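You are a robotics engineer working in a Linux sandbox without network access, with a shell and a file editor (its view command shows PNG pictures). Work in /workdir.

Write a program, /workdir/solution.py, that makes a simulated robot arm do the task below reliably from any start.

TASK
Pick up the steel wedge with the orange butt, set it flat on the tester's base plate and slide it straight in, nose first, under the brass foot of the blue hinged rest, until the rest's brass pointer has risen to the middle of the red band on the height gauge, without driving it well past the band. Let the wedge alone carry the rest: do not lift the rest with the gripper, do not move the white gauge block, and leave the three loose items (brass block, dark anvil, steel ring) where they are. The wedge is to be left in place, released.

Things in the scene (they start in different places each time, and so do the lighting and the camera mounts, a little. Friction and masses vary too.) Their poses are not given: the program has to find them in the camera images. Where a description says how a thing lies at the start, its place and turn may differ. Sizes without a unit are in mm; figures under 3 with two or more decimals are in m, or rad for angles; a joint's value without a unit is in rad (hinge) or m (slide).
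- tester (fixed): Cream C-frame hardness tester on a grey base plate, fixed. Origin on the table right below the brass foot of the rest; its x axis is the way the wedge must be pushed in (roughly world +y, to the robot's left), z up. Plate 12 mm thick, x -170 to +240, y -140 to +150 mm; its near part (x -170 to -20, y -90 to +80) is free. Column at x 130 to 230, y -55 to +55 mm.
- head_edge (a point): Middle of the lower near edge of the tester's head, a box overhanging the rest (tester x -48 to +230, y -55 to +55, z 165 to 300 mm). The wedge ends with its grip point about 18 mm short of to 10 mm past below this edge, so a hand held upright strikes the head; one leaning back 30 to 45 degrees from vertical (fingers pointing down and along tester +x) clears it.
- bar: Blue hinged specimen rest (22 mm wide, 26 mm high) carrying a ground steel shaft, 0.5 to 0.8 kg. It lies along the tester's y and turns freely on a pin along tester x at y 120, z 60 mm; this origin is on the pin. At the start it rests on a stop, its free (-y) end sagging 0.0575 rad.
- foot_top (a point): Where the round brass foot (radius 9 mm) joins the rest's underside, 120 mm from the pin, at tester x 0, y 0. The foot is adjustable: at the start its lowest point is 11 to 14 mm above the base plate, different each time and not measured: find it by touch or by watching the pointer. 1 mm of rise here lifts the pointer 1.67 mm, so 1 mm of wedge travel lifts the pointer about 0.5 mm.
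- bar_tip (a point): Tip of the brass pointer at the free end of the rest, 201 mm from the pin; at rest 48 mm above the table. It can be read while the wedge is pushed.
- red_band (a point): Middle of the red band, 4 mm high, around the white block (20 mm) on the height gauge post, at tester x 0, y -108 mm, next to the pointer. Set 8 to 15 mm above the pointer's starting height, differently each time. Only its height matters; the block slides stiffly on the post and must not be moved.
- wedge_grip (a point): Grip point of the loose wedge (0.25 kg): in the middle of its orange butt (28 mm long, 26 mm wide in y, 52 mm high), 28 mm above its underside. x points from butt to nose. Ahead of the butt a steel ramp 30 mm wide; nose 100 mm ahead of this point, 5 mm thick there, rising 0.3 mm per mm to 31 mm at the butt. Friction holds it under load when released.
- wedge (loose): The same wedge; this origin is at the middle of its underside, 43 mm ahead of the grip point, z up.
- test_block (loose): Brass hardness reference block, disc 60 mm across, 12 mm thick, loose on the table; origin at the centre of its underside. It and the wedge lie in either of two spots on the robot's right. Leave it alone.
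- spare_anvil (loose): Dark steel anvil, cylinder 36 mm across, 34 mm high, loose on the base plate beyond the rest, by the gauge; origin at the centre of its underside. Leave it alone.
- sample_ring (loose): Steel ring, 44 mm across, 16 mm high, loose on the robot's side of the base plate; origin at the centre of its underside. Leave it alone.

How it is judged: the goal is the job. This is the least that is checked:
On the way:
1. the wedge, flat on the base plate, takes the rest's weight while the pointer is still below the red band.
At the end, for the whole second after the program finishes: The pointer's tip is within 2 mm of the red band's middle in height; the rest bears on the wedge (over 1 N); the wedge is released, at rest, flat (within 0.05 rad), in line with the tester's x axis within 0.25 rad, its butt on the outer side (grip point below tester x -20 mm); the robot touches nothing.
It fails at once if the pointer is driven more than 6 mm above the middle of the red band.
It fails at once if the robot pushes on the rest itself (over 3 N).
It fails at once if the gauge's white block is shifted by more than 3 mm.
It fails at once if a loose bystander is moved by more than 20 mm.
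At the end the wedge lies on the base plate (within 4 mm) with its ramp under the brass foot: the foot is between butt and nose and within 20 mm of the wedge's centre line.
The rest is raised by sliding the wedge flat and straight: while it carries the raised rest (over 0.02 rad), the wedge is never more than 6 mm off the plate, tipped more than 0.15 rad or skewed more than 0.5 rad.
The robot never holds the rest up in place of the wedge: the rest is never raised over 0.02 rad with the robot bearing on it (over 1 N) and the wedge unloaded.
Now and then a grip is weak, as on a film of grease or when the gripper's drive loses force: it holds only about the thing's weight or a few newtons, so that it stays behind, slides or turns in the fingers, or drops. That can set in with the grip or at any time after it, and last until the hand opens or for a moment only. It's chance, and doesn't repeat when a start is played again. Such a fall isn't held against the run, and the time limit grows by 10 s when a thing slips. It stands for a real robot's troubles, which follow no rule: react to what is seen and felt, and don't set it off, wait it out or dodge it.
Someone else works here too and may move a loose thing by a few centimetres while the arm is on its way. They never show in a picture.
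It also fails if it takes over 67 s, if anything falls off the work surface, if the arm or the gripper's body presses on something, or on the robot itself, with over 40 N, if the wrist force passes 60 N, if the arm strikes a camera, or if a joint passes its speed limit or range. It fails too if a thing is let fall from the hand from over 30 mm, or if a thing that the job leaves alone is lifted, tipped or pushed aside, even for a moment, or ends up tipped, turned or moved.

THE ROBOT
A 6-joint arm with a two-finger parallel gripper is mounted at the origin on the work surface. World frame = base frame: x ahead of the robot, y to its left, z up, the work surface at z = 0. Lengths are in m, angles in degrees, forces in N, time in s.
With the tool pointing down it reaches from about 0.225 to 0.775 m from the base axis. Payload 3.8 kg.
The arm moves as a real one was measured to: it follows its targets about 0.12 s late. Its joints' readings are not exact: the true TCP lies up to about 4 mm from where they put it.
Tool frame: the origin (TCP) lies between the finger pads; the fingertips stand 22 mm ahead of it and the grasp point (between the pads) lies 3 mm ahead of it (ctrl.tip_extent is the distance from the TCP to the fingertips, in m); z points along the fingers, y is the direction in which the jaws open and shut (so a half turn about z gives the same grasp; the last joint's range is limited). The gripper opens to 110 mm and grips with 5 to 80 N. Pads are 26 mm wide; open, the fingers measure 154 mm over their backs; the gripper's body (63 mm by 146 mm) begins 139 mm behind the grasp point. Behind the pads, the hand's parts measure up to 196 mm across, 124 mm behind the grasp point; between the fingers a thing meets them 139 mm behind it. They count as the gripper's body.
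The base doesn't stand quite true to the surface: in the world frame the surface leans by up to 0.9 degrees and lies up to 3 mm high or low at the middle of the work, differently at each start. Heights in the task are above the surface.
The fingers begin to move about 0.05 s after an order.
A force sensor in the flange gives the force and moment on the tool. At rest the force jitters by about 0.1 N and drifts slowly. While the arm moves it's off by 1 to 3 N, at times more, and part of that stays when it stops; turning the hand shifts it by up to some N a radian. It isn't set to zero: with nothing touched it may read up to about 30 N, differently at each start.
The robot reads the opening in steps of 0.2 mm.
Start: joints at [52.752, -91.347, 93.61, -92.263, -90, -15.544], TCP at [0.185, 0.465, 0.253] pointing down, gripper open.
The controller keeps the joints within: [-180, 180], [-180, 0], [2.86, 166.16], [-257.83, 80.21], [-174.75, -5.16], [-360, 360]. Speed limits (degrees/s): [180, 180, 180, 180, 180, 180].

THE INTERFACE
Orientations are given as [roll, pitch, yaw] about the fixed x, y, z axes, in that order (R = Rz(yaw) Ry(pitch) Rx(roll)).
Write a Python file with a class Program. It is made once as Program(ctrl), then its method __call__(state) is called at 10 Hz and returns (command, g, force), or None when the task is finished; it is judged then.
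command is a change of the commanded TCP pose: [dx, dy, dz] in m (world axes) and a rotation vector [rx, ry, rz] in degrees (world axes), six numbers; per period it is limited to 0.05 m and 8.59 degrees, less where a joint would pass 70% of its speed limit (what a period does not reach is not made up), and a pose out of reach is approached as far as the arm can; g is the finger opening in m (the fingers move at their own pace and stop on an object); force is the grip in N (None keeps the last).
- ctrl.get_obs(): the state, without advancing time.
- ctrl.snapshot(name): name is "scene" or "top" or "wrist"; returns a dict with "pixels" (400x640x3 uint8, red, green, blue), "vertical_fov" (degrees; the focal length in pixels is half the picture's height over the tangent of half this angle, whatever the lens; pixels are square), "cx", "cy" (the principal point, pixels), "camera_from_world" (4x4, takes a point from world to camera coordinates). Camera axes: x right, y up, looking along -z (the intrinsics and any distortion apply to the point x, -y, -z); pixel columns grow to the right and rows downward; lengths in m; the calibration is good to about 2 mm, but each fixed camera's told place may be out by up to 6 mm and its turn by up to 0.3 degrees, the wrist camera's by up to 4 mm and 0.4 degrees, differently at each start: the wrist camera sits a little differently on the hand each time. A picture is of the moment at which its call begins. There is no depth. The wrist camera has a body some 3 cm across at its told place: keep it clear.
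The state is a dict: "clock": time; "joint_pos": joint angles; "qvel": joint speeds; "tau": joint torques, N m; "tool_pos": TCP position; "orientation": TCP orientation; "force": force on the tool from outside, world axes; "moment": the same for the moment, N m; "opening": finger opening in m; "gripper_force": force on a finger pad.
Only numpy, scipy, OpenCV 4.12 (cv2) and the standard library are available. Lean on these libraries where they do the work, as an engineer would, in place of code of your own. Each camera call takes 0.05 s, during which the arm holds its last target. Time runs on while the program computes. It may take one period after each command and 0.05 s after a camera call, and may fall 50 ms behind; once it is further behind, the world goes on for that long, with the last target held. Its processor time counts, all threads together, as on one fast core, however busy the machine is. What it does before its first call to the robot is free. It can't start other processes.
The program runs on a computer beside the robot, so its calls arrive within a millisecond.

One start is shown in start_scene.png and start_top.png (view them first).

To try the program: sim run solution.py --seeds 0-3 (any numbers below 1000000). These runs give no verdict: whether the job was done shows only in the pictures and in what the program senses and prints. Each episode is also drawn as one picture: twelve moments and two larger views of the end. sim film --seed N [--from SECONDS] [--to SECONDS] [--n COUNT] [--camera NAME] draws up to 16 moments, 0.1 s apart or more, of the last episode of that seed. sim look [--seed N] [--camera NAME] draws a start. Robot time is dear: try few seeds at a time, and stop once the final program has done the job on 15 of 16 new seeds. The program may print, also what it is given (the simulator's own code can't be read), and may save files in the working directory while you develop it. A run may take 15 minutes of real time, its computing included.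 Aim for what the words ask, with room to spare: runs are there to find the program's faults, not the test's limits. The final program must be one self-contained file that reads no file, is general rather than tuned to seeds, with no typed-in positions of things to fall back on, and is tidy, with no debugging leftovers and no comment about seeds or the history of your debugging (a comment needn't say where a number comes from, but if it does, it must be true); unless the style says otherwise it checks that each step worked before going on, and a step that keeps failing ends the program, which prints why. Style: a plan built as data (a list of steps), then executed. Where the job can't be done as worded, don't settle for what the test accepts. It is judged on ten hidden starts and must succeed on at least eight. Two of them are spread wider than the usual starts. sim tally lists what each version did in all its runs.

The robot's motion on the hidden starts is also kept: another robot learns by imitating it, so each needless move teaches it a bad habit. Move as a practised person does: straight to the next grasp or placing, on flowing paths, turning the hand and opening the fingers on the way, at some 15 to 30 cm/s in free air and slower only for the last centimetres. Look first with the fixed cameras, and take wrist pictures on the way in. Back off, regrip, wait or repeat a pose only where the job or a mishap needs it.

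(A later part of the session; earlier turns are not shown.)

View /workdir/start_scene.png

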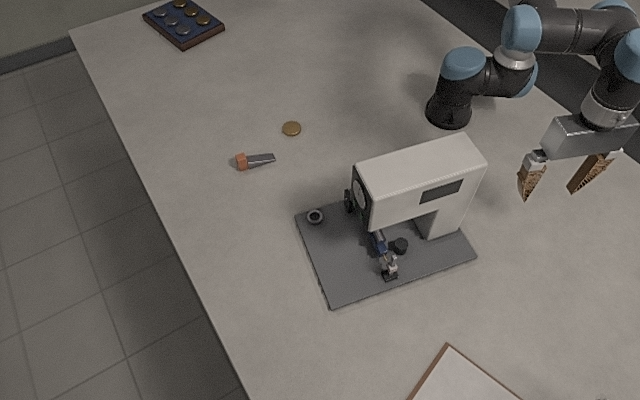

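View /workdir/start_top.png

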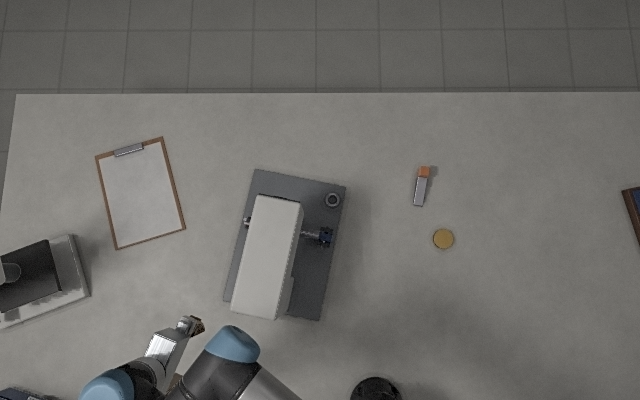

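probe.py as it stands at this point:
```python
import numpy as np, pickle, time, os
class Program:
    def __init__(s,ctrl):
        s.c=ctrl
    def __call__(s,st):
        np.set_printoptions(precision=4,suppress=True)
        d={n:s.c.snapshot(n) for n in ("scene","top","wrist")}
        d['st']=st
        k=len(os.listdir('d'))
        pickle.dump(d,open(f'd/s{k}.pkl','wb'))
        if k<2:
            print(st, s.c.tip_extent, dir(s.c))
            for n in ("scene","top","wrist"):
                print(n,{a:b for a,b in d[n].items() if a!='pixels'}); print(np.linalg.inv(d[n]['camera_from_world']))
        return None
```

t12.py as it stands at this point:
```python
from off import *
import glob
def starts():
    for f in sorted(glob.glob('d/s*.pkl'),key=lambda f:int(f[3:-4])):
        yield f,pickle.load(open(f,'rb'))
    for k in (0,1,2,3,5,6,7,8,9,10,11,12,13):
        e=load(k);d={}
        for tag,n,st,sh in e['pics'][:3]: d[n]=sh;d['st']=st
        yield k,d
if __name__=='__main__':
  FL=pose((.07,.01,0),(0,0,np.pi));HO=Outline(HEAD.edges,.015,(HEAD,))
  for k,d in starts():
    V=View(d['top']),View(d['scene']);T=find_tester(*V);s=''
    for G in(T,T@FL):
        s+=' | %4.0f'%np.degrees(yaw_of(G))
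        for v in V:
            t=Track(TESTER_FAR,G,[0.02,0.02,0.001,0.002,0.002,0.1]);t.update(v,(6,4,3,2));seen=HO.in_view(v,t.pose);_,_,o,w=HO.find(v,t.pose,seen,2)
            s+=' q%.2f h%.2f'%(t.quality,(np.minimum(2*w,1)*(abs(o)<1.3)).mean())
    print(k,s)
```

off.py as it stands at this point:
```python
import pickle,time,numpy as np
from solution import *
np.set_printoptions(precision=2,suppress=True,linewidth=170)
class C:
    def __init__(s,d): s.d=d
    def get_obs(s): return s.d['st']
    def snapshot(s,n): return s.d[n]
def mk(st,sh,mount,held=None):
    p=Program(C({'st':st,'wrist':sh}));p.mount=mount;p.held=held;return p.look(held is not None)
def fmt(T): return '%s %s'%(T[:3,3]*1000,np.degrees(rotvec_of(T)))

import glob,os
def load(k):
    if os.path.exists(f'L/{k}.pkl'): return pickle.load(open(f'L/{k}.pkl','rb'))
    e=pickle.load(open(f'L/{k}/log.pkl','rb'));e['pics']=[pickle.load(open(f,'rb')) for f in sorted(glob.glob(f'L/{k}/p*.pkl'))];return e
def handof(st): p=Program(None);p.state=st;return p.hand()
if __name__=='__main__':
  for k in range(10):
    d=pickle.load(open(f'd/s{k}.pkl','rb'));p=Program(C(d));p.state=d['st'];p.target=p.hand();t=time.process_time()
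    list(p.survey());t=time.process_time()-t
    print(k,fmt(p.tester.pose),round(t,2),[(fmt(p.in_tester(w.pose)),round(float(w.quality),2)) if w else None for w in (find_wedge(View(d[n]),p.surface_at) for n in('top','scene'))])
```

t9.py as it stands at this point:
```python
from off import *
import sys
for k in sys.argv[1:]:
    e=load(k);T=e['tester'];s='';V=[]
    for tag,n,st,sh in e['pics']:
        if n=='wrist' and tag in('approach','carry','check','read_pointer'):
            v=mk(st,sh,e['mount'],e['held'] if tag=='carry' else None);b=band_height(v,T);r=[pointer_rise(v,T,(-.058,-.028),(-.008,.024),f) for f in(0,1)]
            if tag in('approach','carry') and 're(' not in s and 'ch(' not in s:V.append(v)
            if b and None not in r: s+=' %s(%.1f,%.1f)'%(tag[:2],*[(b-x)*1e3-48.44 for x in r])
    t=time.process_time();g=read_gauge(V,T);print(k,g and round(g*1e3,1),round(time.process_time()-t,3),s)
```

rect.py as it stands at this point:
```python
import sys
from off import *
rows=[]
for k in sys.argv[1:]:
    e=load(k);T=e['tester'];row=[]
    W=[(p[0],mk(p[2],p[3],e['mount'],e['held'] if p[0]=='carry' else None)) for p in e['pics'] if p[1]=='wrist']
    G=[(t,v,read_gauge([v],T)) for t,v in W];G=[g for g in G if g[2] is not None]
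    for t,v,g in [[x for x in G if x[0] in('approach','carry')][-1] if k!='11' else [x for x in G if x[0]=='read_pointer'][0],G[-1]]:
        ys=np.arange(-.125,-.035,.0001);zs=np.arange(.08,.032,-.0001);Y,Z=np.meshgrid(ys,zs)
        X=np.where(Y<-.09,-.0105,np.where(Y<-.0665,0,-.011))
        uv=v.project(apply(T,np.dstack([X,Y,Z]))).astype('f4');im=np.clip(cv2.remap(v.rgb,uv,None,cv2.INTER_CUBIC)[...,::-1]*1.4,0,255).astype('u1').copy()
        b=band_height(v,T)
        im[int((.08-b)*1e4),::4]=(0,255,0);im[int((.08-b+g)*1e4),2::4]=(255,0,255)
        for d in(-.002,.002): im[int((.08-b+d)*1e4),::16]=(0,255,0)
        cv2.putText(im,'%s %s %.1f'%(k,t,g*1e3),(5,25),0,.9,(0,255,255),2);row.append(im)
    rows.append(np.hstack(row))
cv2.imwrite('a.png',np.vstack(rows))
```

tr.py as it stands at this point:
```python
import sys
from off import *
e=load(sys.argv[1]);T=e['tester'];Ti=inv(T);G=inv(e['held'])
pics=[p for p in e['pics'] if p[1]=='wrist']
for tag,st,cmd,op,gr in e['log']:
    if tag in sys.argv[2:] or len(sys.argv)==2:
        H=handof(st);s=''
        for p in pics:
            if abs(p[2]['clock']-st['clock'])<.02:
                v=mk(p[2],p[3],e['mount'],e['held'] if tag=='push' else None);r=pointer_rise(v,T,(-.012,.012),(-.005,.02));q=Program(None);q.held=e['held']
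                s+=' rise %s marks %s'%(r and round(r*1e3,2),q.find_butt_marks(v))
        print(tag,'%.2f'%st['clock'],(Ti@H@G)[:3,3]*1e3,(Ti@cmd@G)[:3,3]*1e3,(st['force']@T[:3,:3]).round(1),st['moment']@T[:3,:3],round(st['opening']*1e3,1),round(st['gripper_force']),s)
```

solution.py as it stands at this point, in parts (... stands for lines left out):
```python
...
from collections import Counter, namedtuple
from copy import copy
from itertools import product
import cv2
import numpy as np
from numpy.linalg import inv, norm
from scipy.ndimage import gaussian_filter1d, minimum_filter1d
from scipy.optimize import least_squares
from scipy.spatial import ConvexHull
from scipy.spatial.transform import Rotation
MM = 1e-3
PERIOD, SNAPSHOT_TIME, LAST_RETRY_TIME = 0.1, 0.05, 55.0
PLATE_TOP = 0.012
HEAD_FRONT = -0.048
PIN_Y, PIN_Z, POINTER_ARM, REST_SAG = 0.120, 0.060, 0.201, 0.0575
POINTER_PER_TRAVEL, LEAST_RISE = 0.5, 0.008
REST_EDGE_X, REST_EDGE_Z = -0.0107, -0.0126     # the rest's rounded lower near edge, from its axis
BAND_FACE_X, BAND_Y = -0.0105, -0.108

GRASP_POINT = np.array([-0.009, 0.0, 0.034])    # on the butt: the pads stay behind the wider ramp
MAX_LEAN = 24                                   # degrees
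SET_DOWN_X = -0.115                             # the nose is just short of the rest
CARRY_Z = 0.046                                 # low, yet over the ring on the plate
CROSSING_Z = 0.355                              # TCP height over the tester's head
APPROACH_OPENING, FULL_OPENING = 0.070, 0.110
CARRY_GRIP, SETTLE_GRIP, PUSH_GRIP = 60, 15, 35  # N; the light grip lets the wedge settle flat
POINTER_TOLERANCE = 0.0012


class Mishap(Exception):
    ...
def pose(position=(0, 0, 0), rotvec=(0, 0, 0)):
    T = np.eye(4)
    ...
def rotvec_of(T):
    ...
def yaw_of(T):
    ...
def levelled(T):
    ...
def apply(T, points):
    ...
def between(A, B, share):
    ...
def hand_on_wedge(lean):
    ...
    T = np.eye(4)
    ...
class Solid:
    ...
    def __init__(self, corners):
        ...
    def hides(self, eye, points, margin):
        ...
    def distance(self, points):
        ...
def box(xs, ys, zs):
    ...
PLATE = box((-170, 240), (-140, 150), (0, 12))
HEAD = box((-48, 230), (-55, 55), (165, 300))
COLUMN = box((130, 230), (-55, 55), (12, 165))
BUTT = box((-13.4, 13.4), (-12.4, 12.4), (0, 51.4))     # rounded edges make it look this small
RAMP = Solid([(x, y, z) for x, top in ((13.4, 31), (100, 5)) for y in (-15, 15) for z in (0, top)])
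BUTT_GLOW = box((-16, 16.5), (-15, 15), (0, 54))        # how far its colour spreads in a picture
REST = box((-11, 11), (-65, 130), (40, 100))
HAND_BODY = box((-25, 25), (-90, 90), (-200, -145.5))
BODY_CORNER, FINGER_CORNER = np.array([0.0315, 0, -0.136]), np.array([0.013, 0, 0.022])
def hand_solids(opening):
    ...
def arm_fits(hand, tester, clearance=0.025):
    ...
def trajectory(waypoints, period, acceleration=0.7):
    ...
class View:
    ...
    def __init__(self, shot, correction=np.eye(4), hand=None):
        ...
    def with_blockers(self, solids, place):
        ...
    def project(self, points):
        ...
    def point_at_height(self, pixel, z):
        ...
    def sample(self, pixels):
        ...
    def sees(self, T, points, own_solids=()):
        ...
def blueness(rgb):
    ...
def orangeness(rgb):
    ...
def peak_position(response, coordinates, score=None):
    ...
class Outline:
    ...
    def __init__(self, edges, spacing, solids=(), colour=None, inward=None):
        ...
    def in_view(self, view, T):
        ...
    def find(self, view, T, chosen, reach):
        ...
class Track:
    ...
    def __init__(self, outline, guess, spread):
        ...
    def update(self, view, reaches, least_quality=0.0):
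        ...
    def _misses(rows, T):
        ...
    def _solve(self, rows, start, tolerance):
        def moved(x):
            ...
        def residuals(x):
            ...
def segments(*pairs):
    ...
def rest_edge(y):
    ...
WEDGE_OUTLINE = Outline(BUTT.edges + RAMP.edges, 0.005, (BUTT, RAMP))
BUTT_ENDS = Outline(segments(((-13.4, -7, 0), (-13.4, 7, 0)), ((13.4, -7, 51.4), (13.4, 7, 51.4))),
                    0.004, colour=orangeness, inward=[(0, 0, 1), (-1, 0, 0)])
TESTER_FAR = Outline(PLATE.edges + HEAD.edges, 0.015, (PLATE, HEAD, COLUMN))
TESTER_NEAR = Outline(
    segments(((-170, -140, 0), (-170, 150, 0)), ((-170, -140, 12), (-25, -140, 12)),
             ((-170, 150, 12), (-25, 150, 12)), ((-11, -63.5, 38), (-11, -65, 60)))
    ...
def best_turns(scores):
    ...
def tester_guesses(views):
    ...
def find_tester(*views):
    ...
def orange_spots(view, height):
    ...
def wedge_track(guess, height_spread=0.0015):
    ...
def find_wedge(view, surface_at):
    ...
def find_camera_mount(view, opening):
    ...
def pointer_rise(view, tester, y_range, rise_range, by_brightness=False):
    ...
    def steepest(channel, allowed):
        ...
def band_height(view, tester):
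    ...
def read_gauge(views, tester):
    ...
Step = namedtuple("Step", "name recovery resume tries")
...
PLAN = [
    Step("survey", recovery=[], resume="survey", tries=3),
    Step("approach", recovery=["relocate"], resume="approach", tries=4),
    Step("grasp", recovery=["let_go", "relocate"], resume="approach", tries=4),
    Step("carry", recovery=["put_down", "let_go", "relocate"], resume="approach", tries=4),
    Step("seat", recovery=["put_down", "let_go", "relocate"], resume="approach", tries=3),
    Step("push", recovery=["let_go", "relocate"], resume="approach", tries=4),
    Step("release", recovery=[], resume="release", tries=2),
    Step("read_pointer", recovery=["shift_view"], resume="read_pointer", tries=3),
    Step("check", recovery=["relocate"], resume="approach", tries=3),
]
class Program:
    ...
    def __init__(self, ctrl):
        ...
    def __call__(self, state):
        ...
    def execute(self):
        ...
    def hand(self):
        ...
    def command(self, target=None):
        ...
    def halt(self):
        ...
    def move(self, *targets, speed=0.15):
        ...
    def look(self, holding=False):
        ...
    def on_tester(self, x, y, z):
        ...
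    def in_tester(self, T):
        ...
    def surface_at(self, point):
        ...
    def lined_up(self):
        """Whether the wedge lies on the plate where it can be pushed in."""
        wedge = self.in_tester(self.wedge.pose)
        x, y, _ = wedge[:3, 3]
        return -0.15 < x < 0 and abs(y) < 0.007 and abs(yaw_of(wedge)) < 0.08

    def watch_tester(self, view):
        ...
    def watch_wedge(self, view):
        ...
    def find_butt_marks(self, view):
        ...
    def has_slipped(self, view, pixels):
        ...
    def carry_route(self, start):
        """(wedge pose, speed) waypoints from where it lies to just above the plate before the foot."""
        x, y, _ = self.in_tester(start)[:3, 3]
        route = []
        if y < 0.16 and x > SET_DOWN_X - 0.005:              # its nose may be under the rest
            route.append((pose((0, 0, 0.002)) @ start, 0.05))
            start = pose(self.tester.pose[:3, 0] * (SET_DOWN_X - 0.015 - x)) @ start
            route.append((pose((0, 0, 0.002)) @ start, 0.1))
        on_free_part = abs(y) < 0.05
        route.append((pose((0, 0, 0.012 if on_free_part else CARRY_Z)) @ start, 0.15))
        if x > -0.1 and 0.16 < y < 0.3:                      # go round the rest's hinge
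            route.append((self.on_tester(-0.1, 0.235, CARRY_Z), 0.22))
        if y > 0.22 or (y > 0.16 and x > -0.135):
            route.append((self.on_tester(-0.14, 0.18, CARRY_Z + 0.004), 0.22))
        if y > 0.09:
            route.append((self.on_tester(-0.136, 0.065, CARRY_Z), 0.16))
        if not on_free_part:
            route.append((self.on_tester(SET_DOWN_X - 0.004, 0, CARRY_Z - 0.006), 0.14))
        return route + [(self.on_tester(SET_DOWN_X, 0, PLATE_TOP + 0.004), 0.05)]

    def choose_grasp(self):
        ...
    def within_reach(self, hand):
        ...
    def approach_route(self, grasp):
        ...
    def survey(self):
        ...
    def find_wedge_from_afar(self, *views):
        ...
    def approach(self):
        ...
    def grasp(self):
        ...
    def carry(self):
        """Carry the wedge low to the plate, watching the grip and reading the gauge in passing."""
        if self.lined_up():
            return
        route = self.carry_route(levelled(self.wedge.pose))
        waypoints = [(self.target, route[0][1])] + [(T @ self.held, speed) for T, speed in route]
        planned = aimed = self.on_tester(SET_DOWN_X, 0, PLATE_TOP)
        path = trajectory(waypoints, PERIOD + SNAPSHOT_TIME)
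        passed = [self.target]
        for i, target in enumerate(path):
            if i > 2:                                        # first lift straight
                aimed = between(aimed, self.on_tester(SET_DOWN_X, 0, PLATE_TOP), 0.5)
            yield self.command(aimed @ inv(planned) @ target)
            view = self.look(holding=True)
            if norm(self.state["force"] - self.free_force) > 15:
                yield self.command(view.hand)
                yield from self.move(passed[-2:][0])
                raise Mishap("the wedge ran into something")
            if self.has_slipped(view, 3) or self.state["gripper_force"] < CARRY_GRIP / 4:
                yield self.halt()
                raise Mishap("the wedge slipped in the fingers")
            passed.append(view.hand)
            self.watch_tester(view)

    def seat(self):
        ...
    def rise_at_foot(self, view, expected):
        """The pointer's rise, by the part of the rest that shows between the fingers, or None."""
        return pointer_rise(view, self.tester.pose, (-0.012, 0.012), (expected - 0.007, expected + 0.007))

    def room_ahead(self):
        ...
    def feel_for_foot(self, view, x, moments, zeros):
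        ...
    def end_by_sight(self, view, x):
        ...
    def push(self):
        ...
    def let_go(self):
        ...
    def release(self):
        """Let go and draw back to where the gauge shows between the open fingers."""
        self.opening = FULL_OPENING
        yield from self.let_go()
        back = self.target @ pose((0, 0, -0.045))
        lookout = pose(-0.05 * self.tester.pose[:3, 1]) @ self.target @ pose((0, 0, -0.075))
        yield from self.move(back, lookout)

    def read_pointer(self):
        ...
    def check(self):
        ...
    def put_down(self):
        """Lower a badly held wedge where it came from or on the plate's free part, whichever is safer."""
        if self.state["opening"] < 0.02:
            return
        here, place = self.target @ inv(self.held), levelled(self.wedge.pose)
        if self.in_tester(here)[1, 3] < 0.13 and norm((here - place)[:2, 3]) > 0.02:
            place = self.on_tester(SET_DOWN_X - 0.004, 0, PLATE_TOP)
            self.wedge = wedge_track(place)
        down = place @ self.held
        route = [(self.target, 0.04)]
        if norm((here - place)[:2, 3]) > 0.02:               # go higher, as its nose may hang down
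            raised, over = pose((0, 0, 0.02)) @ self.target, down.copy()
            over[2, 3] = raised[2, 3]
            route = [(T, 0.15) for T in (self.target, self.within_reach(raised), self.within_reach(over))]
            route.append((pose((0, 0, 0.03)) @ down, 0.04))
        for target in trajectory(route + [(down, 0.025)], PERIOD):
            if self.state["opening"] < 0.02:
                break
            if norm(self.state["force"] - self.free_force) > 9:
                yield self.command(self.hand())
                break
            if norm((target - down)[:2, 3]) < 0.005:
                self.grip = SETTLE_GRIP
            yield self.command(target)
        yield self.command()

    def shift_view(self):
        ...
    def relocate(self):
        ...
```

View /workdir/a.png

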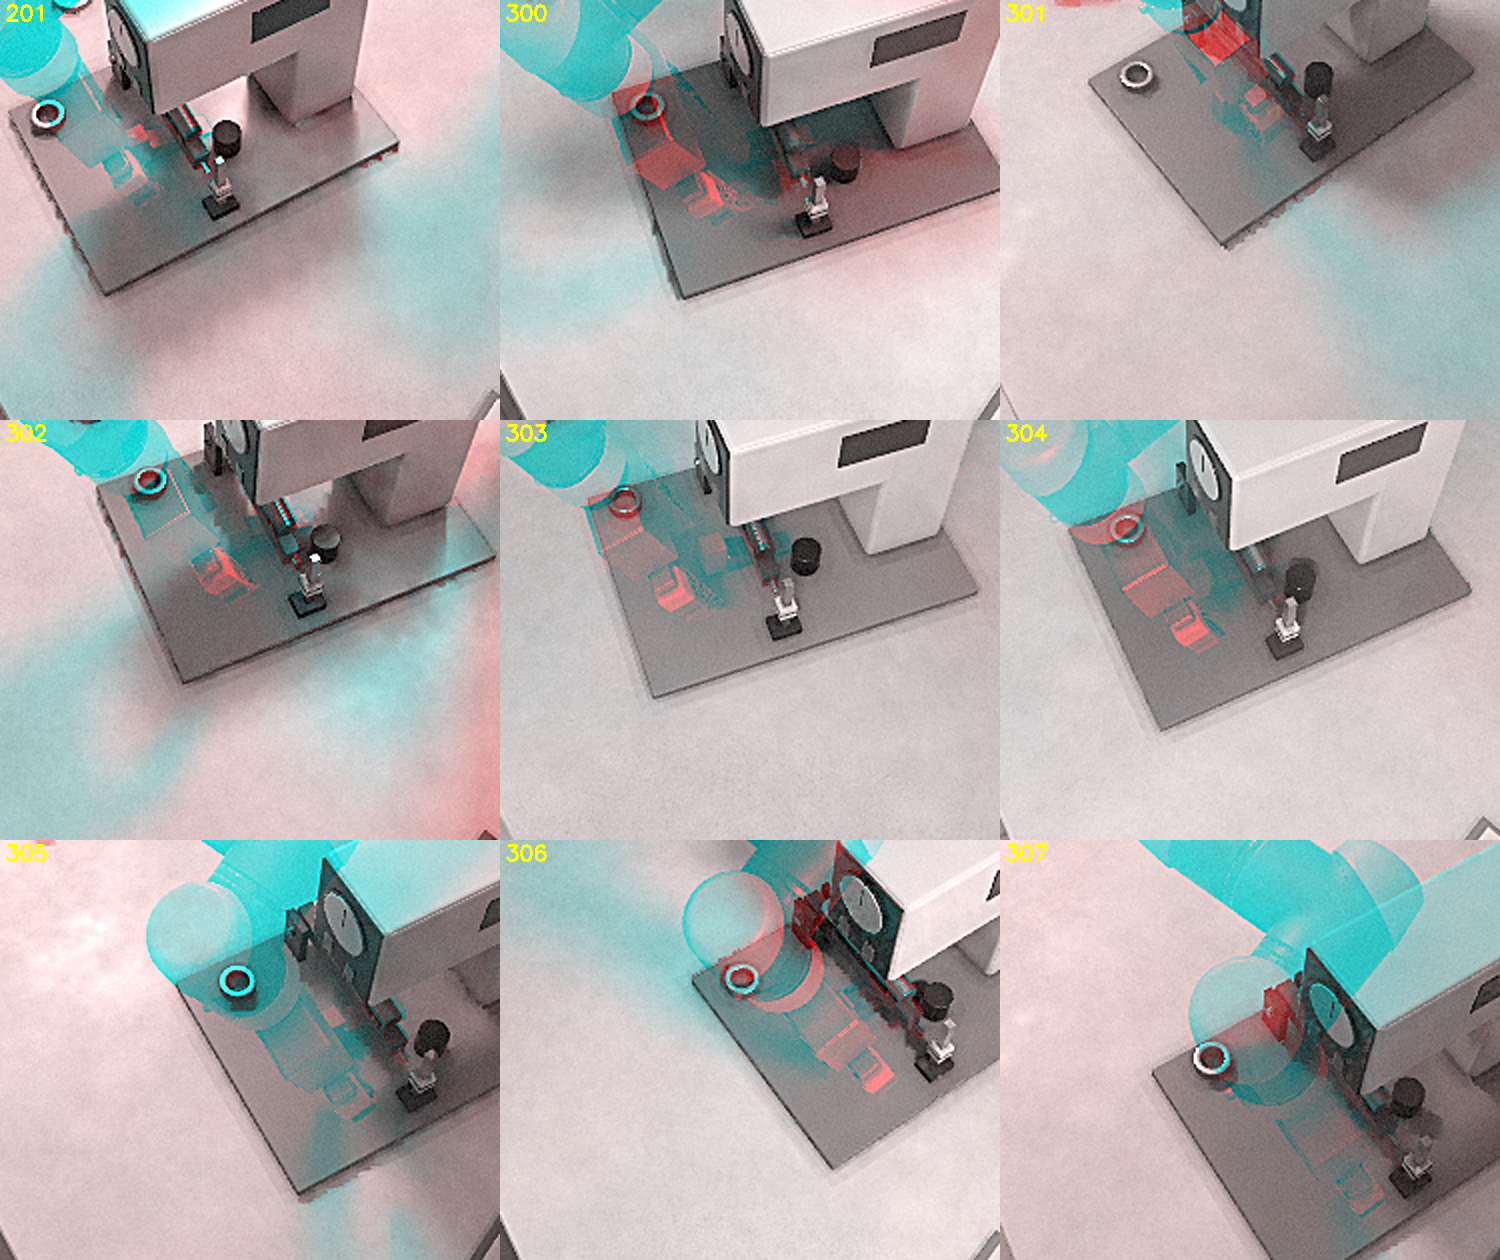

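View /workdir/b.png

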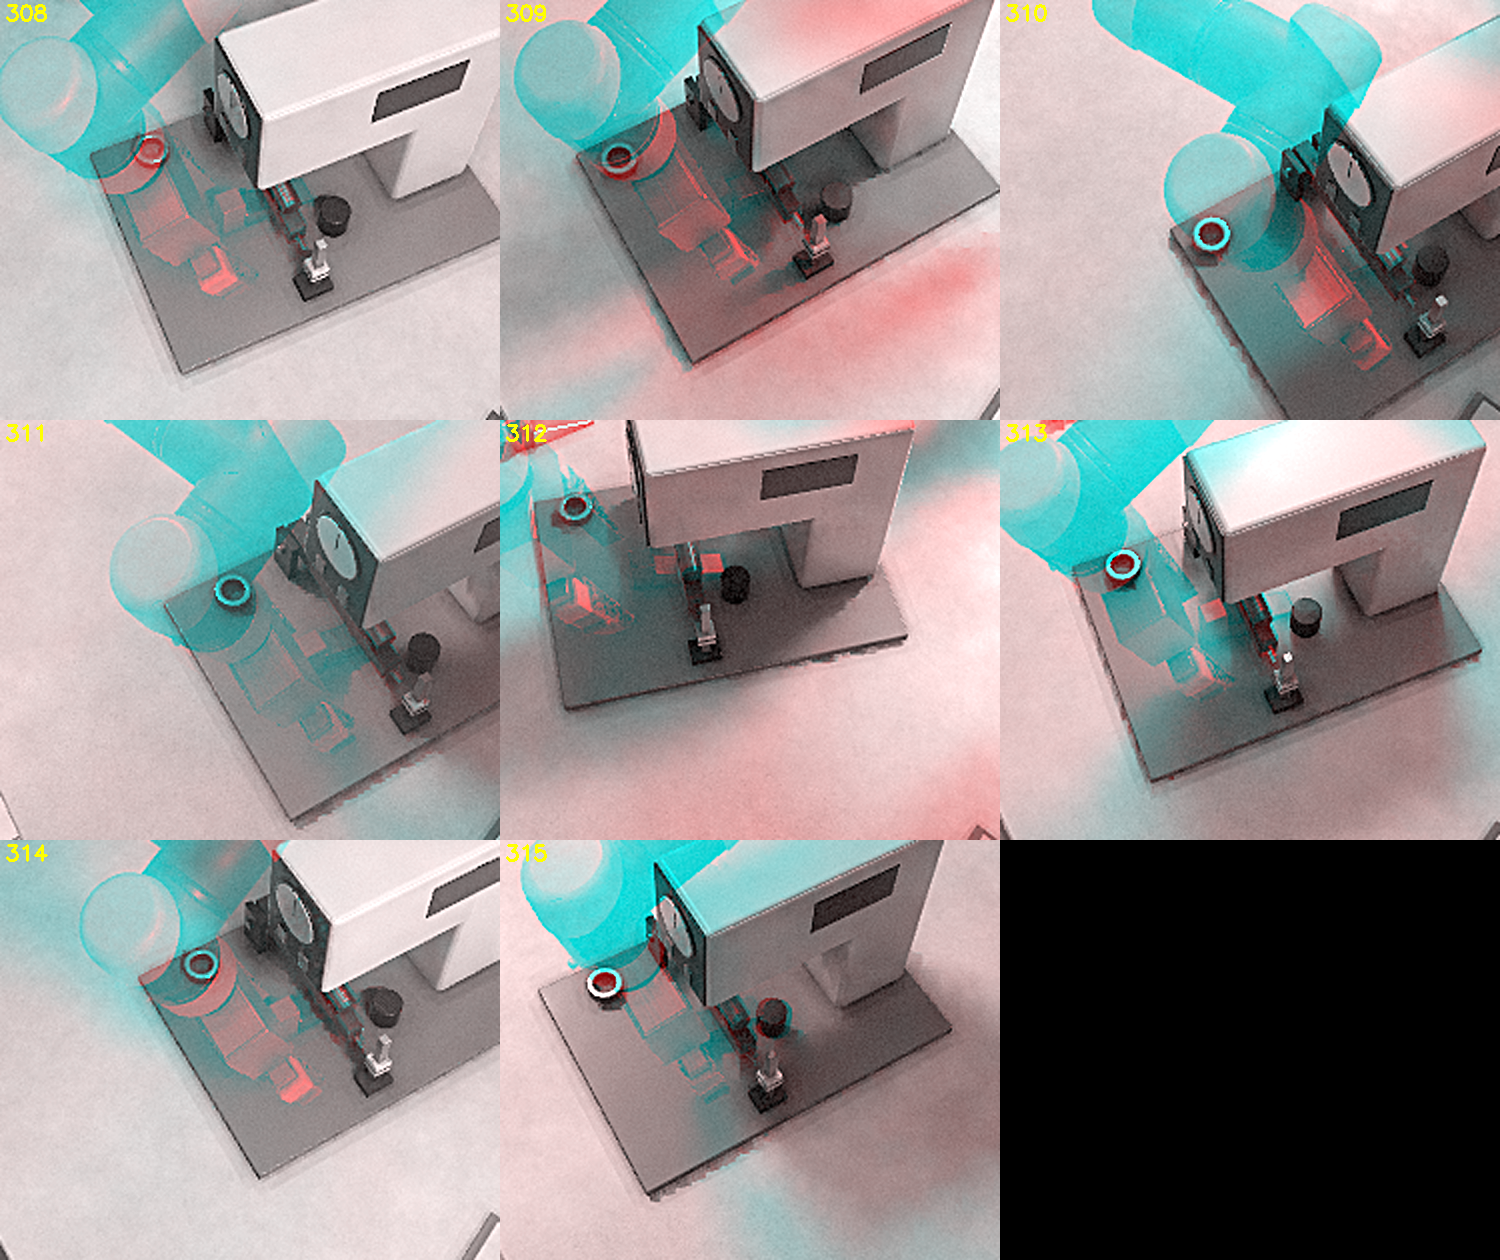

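```bash
cd /workdir && sim run probe.py --seeds 315 | head -1; sim film --seed 315 --n 1 >/dev/null 2>&1; cat > t18.py <<'EOF'
from t12 import *
R=[]
for k,d in list(starts())[:12]+list(starts())[-9:]:
    V=View(d['top']),View(d['scene']);T=find_tester(*V);v=V[1]
    t=Track(TESTER_FAR,T,[0.02,0.02,0.001,0.002,0.002,0.1]);t.update(v,(6,4,3,2));T=t.pose
    X,Y=np.meshgrid(np.arange(-.03,.12,.0005),np.arange(.03,-.12,-.0005))
    im=v.sample(v.project(apply(T,np.dstack([X,Y,X*0+.046]))));im=cv2.convertScaleAbs(im[...,::-1],alpha=1.8)
    for x in range(0,120,20): im[::4,(x+30)*2]=(0,255,0)
    for y in range(0,-120,-20): im[(30-y)*2,::4]=(0,255,0)
    cv2.putText(im,str(k),(5,20),0,.6,(0,255,255),2);R.append(im[:300,:300])
R=R[:20];cv2.imwrite('a.png',np.vstack([np.hstack(R[i:i+5]) for i in range(0,len(R),5)]))
EOF
python3 t18.py
```

View /workdir/a.png

```text
seed 315: ran (1.45 s)
```

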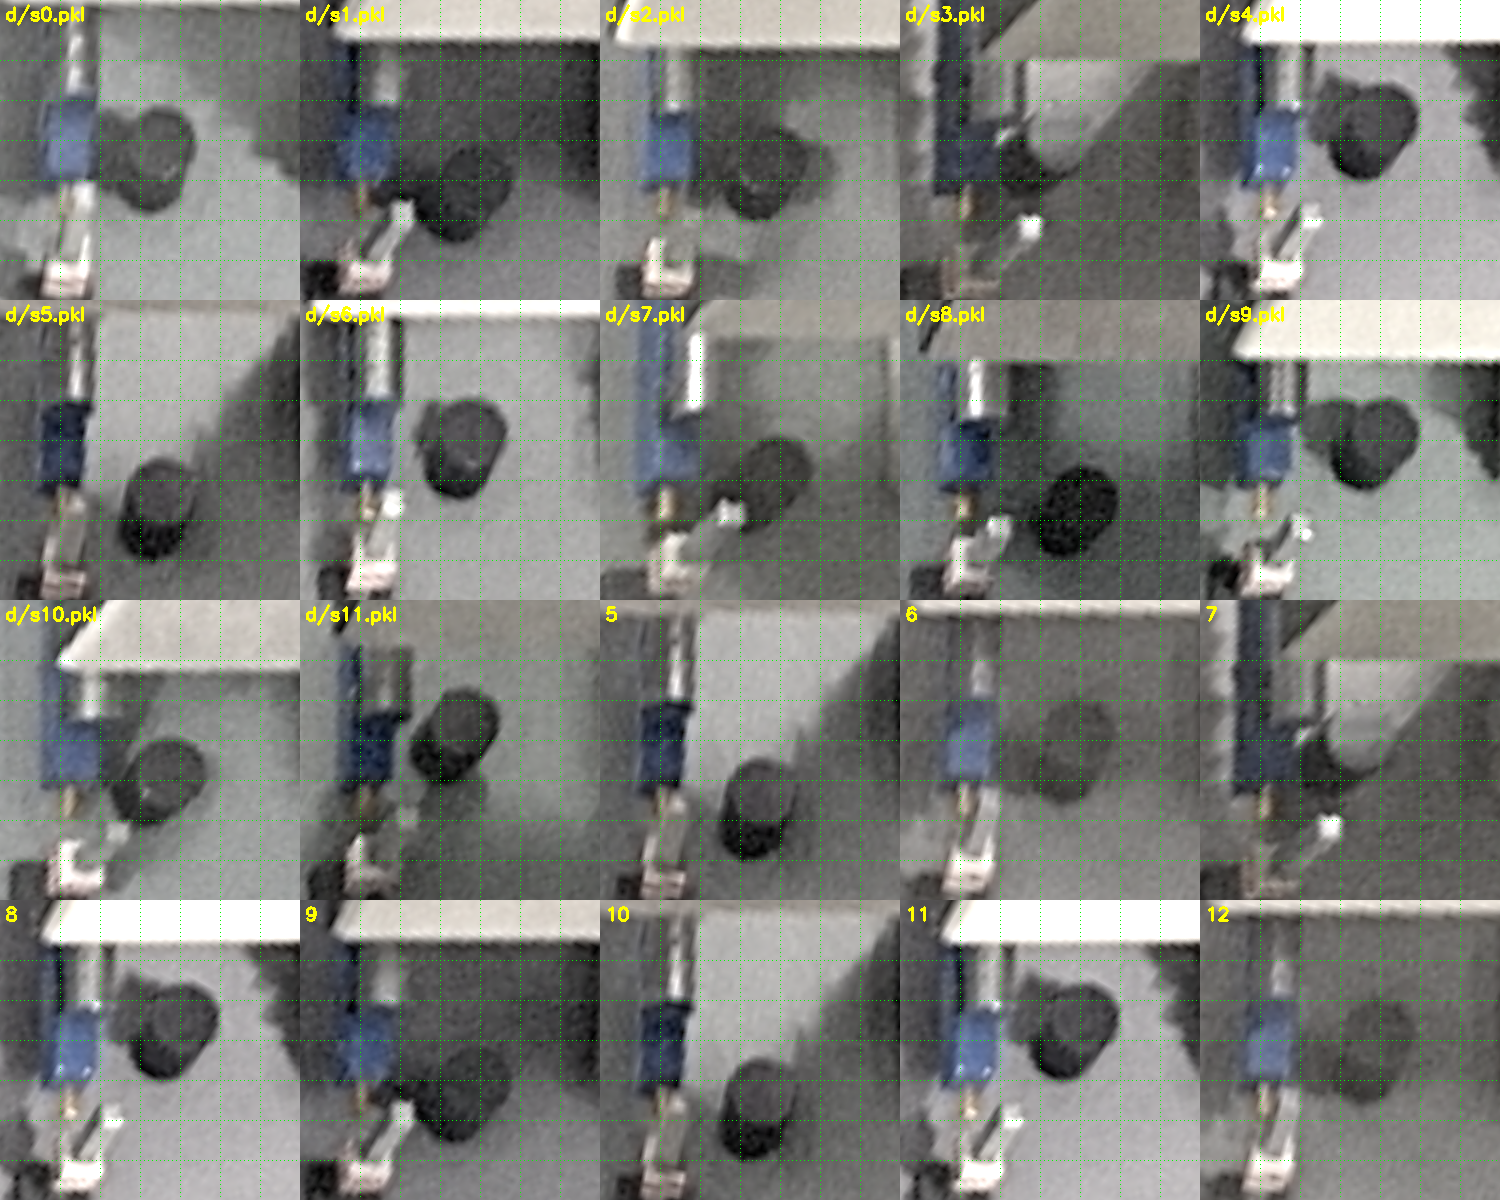

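```bash
cd /workdir && cat > t19.py <<'EOF'
from off import *
import sys
for k in sys.argv[1:]:
    e=load(k);tag,n,st,sh=e['pics'][-1];v=mk(st,sh,e['mount'])
    t=Track(TESTER_NEAR,e['tester'],[0.008,0.008,0.004,0.008,0.008,0.01]);t.update(v,(8,4,2))
    W=[l for l in e['log'] if l[0]=='push'][-1];W=levelled(handof(W[1])@inv(e['held']))
    w=wedge_track(W);w.update(v.with_blockers((HEAD,REST),t.pose),(6,3,2))
    print(k,fmt(inv(t.pose)@W),fmt(inv(t.pose)@w.pose),round(w.quality,2))
EOF
python3 t19.py 1 2 3 5 6 7 9 10 11 12 13
cp solution.py v5.py; python3 - <<'EOF'
s=open('solution.py').read()
def rep(a,b,n=1):
    global s
    assert s.count(a)==n,(a,s.count(a)); s=s.replace(a,b)
rep("CARRY_Z = 0.046 ","LANE_Y = 0.007                                  # off centre: the nose passes the anvil behind the rest\nCARRY_Z = 0.046 ")
rep("self.on_tester(SET_DOWN_X, 0,","self.on_tester(SET_DOWN_X, LANE_Y,",4)
rep("self.on_tester(SET_DOWN_X - 0.004, 0,","self.on_tester(SET_DOWN_X - 0.004, LANE_Y,",2)
rep("""        return -0.15 < x < 0 and abs(y) < 0.007 and abs(yaw_of(wedge)) < 0.08
""","""        slack = 3 if x > -0.09 else 1                        # once under the foot it is better left there
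        return -0.15 < x < 0 and abs(y - LANE_Y) < 0.002 * slack and abs(yaw_of(wedge)) < 0.025 * slack
""")
rep("""        return pointer_rise(view, self.tester.pose, (-0.012, 0.012), (expected - 0.007, expected + 0.007))
""","""        gap = (LANE_Y - 0.012, LANE_Y + 0.012)
        return pointer_rise(view, self.tester.pose, gap, (expected - 0.007, expected + 0.007))
""")
rep("pose(-0.05 * self.tester.pose[:3, 1])","pose(-0.057 * self.tester.pose[:3, 1])")
rep("""            if norm((target - down)[:2, 3]) < 0.005:
                self.grip = SETTLE_GRIP
""","""            if norm((target - down)[:2, 3]) < 0.005:         # at the last the fingers may slide on it
                self.grip = SETTLE_GRIP if target[2, 3] > down[2, 3] + 0.012 else SETTLE_GRIP / 2
""")
open('solution.py','w').write(s)
EOF
grep -n "lined_up" solution.py; cat solution.py devtail.py > dev.py; sim run dev.py --seeds 315,9 | grep -v drawn; sim tally | tail -2
```

```text
1 [-62.2   -0.77  10.44] [ 0.61  0.8  -0.06] [-59.24  -0.91  10.4 ] [0.59 0.78 0.22] 0.82
2 [-56.4   -0.56   7.49] [-0.12  0.97 -0.11] [-50.35   0.34   7.93] [-0.12  0.98  0.74] 0.87
3 [-57.12  -0.07  12.8 ] [ 0.64 -0.08  0.03] [-58.14  -0.27  13.35] [ 0.65 -0.09  0.39] 0.79
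5 [-61.73  -1.42  12.12] [-0.52 -0.1   0.03] [-58.    -1.02  12.31] [-0.49 -0.08  0.48] 0.9
6 [-46.54  -0.74  13.59] [0.13 0.69 0.06] [-45.36  -1.37  13.5 ] [0.13 0.68 0.68] 0.92
7 [-60.47  -1.24  13.93] [-0.37  0.33  0.02] [-57.66  -0.79  14.05] [-0.39  0.31 -0.26] 0.9
9 [-68.65  -0.2   13.62] [-0.12  0.93  0.03] [-67.62  -0.43  13.5 ] [-0.1   0.93 -0.  ] 0.74
10 [-59.33  -1.62  11.25] [-0.6  -0.03  0.11] [-56.17  -1.04  11.37] [-0.58 -0.02  0.35] 0.88
11 [-57.98  -0.82  14.06] [-0.33  0.16 -2.5 ] [-56.5   -0.86  14.11] [-0.31  0.17 -0.93] 0.84
12 [-49.13   0.86  16.02] [-0.09  0.2   0.04] [-47.1    0.08  15.9 ] [-0.09  0.19  0.8 ] 0.92
13 [-56.12   1.43  13.98] [-0.07  0.01 -0.15] [-55.44   1.96  14.02] [-0.06 -0.   -0.25] 0.86
634:    def lined_up(self):
697:        places = [wedge] + ([] if self.lined_up() else [T for T, _ in self.carry_route(wedge)])
811:        if self.lined_up():
835:        if self.lined_up():
seed 315: ran (23.24 s, 0.14 s of it while the program computed)
  peaks (forces smoothed over 0.04 s; joint_speed as a share of its limit): {'wrist_N': 16.55, 'joint_speed': 0.32}
  printed:
    log 15
    6.7 s, carry: the wedge slipped in the fingers
    17.6 s, check: the pointer is +1.8 mm from the middle of the band
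    Done: the pointer is -0.5 mm from the middle of the band.
    survey 0.0, approach 0.2, grasp 5.4, carry 5.8, put_down 6.7, relocate 8.9, approach 9.0, grasp 9.2, carry 9.8, seat 13.1, push 13.6, release 16.2, read_pointer 17.4, check 17.6, relocate 17.6, approach 17.7, grasp 19.4, carry 20.0, seat 20.0, push 20.0, release 20.5, read_pointer 21.7, check 21.9
    tester [612.3 191.1   0.5] 180 corr [ 4.1 -4.9  0.6] lean 24 need 14.8 read 14.8 goal None wedge [-52.8   7.1  14.5] marks [0.5 0.1]
seed 9: ran (15.18 s, 0.23 s of it while the program computed)
  peaks (forces smoothed over 0.04 s; joint_speed as a share of its limit): {'wrist_N': 6.93, 'joint_speed': 0.33}; upsets: ['wedge was moved 22 mm at 3.8 s']
  printed:
    log 16
    Done: the pointer is +0.5 mm from the middle of the band.
    survey 0.0, approach 0.3, grasp 5.4, carry 5.8, seat 9.4, push 9.9, release 12.4, read_pointer 13.7, check 13.8
    tester [621.7 213.8  -1.3] -179 corr [ 8.9  1.3 -1. ] lean 13 need 13.5 read 13.5 goal 14.4 wedge [-55.4   7.1  14.3] marks [ 1.4 -0. ]
2 run
version 15, dev.py: 2 runs, on seeds 9,315; peak wrist force 17 N, highest fall 0 mm, largest shift of a thing to be left alone 0 mm
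The program as it stands hasn't run.
```

```bash
cd /workdir && sed -i 's/pointer_rise(v,T,(-.012,.012)/pointer_rise(v,T,(-.005,.019)/' tr.py; python3 tr.py 15 seat push | cut -c1-170; python3 tr.py 16 push | cut -c1-170; python3 t9.py 15 16; sed -i "s/if k!='11'/if k!='15'/" rect.py; python3 rect.py 15 16
```

View /workdir/a.png

```text
seat 13.09 [-125.53    6.54   22.67] [-120.43    7.     16.36] [12.6 11.6  5.3] [0.08 0.75 0.16] 23.0 60  rise 1.12 marks [ 6.37 -1.45]
seat 13.24 [-123.73    6.51   16.61] [-120.43    7.     14.86] [12.5 11.3  4.8] [0.09 0.87 0.17] 23.0 60 
seat 13.34 [-121.3     6.87   15.89] [-120.43    7.     13.36] [13.8 11.7  4.7] [0.12 0.67 0.17] 23.0 60 
seat 13.44 [-120.63    6.98   14.86] [-120.43    7.     11.86] [13.3 11.7  4.9] [0.11 0.76 0.17] 23.0 60 
seat 13.54 [-120.55    7.02   13.96] [-120.43    7.     13.57] [15.6 12.1 17.3] [ 0.19 -1.09  0.24] 23.0 60 
push 13.64 [-120.64    7.04   13.85] [-118.43    7.     13.82] [16.2 12.2 18.3] [ 0.31 -1.36  0.24] 25.1 15  rise 1.59 marks [ 7.34 -1.74]
push 13.79 [-120.39    7.02   14.11] [-114.43    7.     13.84] [11.2 11.9 10.5] [0.1  0.71 0.17] 25.1 15  rise 2.04 marks [ 6.69 -1.39]
push 13.94 [-118.24    7.01   14.12] [-109.43    7.     13.83] [11.  11.8  9.3] [0.07 0.7  0.15] 23.8 35  rise 2.23 marks [ 6.74 -1.5 ]
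push 14.09 [-114.26    7.     14.08] [-104.43    7.     13.81] [11.4 11.9  9.2] [0.07 0.7  0.16] 23.8 35  rise 2.13 marks [ 6.43 -1.43]
push 14.24 [-109.4     7.02   14.08] [-99.43   7.    13.79] [11.2 12.2  9.4] [0.08 0.69 0.17] 23.8 35  rise 2.29 marks [ 6.79 -1.52]
push 14.39 [-104.36    6.97   14.03] [-94.43   7.    13.77] [12.1 11.9  9.2] [0.07 0.69 0.15] 23.8 35  rise 2.26 marks [ 6.96 -1.46]
push 14.54 [-99.39   7.03  14.07] [-89.43   7.    13.76] [11.8 12.   9.3] [0.08 0.7  0.16] 23.8 35  rise 2.02 marks [ 6.54 -1.47]
push 14.69 [-94.37   7.    14.02] [-84.43   7.    13.72] [11.3 11.8  8.7] [0.07 0.69 0.16] 23.8 35  rise 1.94 marks [ 6.61 -1.42]
push 14.84 [-89.41   6.99  14.03] [-79.43   7.    13.7 ] [12.2 12.   9.2] [0.07 0.68 0.15] 23.8 35  rise 1.92 marks [ 6.61 -1.4 ]
push 14.99 [-84.86   7.07  14.01] [-74.43   7.    13.66] [ 7.6 11.9  8.2] [0.04 1.99 0.12] 23.8 35  rise 3.05 marks [ 6.65 -1.49]
push 15.14 [-79.88   7.08  13.99] [-69.43   7.    13.6 ] [ 7.9 11.5  7.9] [0.04 1.99 0.13] 23.8 35  rise 5.7 marks [ 6.7 -1.5]
push 15.29 [-74.91   7.06  13.99] [-64.43   7.    13.56] [ 7.8 11.8  8.5] [0.03 1.97 0.14] 23.8 35  rise 7.91 marks [ 6.48 -1.36]
push 15.44 [-69.93   7.06  13.99] [-59.43   7.    13.53] [ 7.9 11.8  8.9] [0.04 1.96 0.13] 23.8 35  rise 10.16 marks [ 6.35 -1.37]
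push 15.59 [-64.97   7.07  13.97] [-57.01   7.    13.5 ] [ 8.  11.   8.8] [0.03 1.96 0.12] 23.8 35  rise 12.78 marks [ 6.85 -1.45]
push 15.74 [-60.37   7.06  13.92] [-56.07   7.    13.46] [ 8.2 12.2  8.6] [0.04 1.86 0.14] 23.8 35  rise 14.51 marks [ 6.62 -1.46]
push 15.89 [-58.02   7.07  13.98] [-55.34   7.    13.46] [ 8.  11.4  9.9] [0.03 1.83 0.12] 23.8 35  rise 15.74 marks [ 6.73 -1.39]
push 16.04 [-56.96   7.05  13.99] [-55.09   7.    13.48] [ 7.1 11.8 10.3] [0.03 1.82 0.12] 23.8 35  rise 16.18 marks [ 6.56 -1.35]
push 19.99 [-49.32   7.16  14.53] [-51.31   7.17  14.47] [12.9 11.4  7.9] [0.02 0.88 0.17] 23.2 60  rise None marks [0.49 0.1 ]
push 20.19 [-49.5    7.14  14.52] [-53.16   7.17  14.39] [14.9 11.5  7.7] [0.04 0.34 0.18] 25.1 15  rise None marks [0.6  0.04]
push 20.34 [-51.22   7.15  14.52] [-53.71   7.17  14.34] [14.8 12.   9. ] [0.06 0.14 0.2 ] 23.9 35  rise None marks [0.72 0.11]
push 9.88 [-115.01    6.92   14.05] [-112.99    7.01   14.04] [10.2  5.9 -0.6] [-0.05 -0.67 -0.19] 24.9 15  rise 0.49 marks [ 1.28 -0.19]
push 10.03 [-114.86    6.9    14.26] [-108.99    7.01   14.03] [ 6.   5.3 -5.4] [-0.17  0.78 -0.23] 24.9 15  rise 0.79 marks [1.39 0.23]
push 10.18 [-112.79    6.99   14.24] [-103.99    7.01   14.01] [ 5.9  5.3 -5.9] [-0.05  0.79 -0.16] 23.9 35  rise 0.63 marks [1.06 0.25]
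push 10.33 [-108.87    7.01   14.27] [-98.99   7.01  13.96] [ 5.8  5.8 -6.6] [-0.06  0.79 -0.17] 23.9 35  rise 0.9 marks [1.   0.22]
push 10.48 [-103.96    7.     14.28] [-93.99   7.01  13.92] [ 6.2  5.4 -6.2] [-0.05  0.78 -0.16] 23.9 35  rise 0.79 marks [1.28 0.2 ]
push 10.63 [-98.98   6.98  14.24] [-88.99   7.01  13.89] [ 6.   5.8 -6.2] [-0.06  0.78 -0.17] 23.9 35  rise 0.83 marks [1.07 0.23]
push 10.78 [-94.03   7.01  14.26] [-83.99   7.01  13.87] [ 6.1  6.2 -5.8] [-0.05  0.79 -0.18] 23.9 35  rise 0.89 marks [1.05 0.19]
push 10.93 [-89.06   7.03  14.27] [-78.99   7.01  13.86] [ 5.9  5.9 -5.1] [-0.05  0.78 -0.17] 23.9 35  rise 0.99 marks [1.15 0.24]
push 11.08 [-84.07   7.    14.28] [-73.99   7.01  13.87] [ 6.2  5.7 -4.9] [-0.05  0.77 -0.18] 23.9 35  rise 0.83 marks [1.06 0.28]
push 11.23 [-79.57   7.06  14.27] [-68.99   7.01  13.81] [ 1.   5.5 -6.8] [-0.05  2.31 -0.24] 23.9 35  rise 2.54 marks [0.93 0.19]
push 11.38 [-74.62   7.1   14.26] [-64.     7.01  13.77] [ 1.4  6.1 -6.6] [-0.04  2.29 -0.24] 23.9 35  rise 4.97 marks [1.04 0.15]
push 11.53 [-69.66   7.11  14.3 ] [-59.     7.01  13.73] [ 0.8  5.7 -6.2] [-0.03  2.27 -0.23] 23.9 35  rise 7.46 marks [1.09 0.11]
push 11.68 [-64.7    7.09  14.29] [-55.99   7.01  13.7 ] [ 2.   5.7 -6.3] [-0.02  2.27 -0.24] 23.9 35  rise 9.95 marks [1.02 0.03]
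push 11.83 [-59.98   7.08  14.26] [-55.09   7.01  13.69] [ 1.4  5.2 -5.5] [-0.01  2.2  -0.24] 23.9 35  rise 12.27 marks [1.1 0.1]
push 11.98 [-57.19   7.06  14.31] [-54.78   7.01  13.7 ] [ 1.3  5.8 -5.2] [-0.01  2.11 -0.22] 23.9 35  rise 13.07 marks [1.  0.1]
push 12.13 [-56.18   7.08  14.31] [-54.39   7.01  13.71] [ 1.7  5.5 -5. ] [ 0.01  2.12 -0.22] 23.9 35  rise 13.96 marks [ 1.18 -0.02]
push 12.28 [-55.82   7.09  14.29] [-53.89   7.01  13.72] [ 1.3  5.6 -5.1] [-0.02  2.11 -0.22] 23.9 35  rise 13.87 marks [ 1.13 -0.09]
15 14.8 0.051  ca(14.8,14.8) re(-1.9,-1.9) re(-1.6,-1.6) ap(-1.1,-1.1) re(0.4,0.4) re(0.6,0.6)
16 13.5 0.048  ca(13.4,13.5) re(-0.8,-0.7) re(-0.4,-0.3)
```

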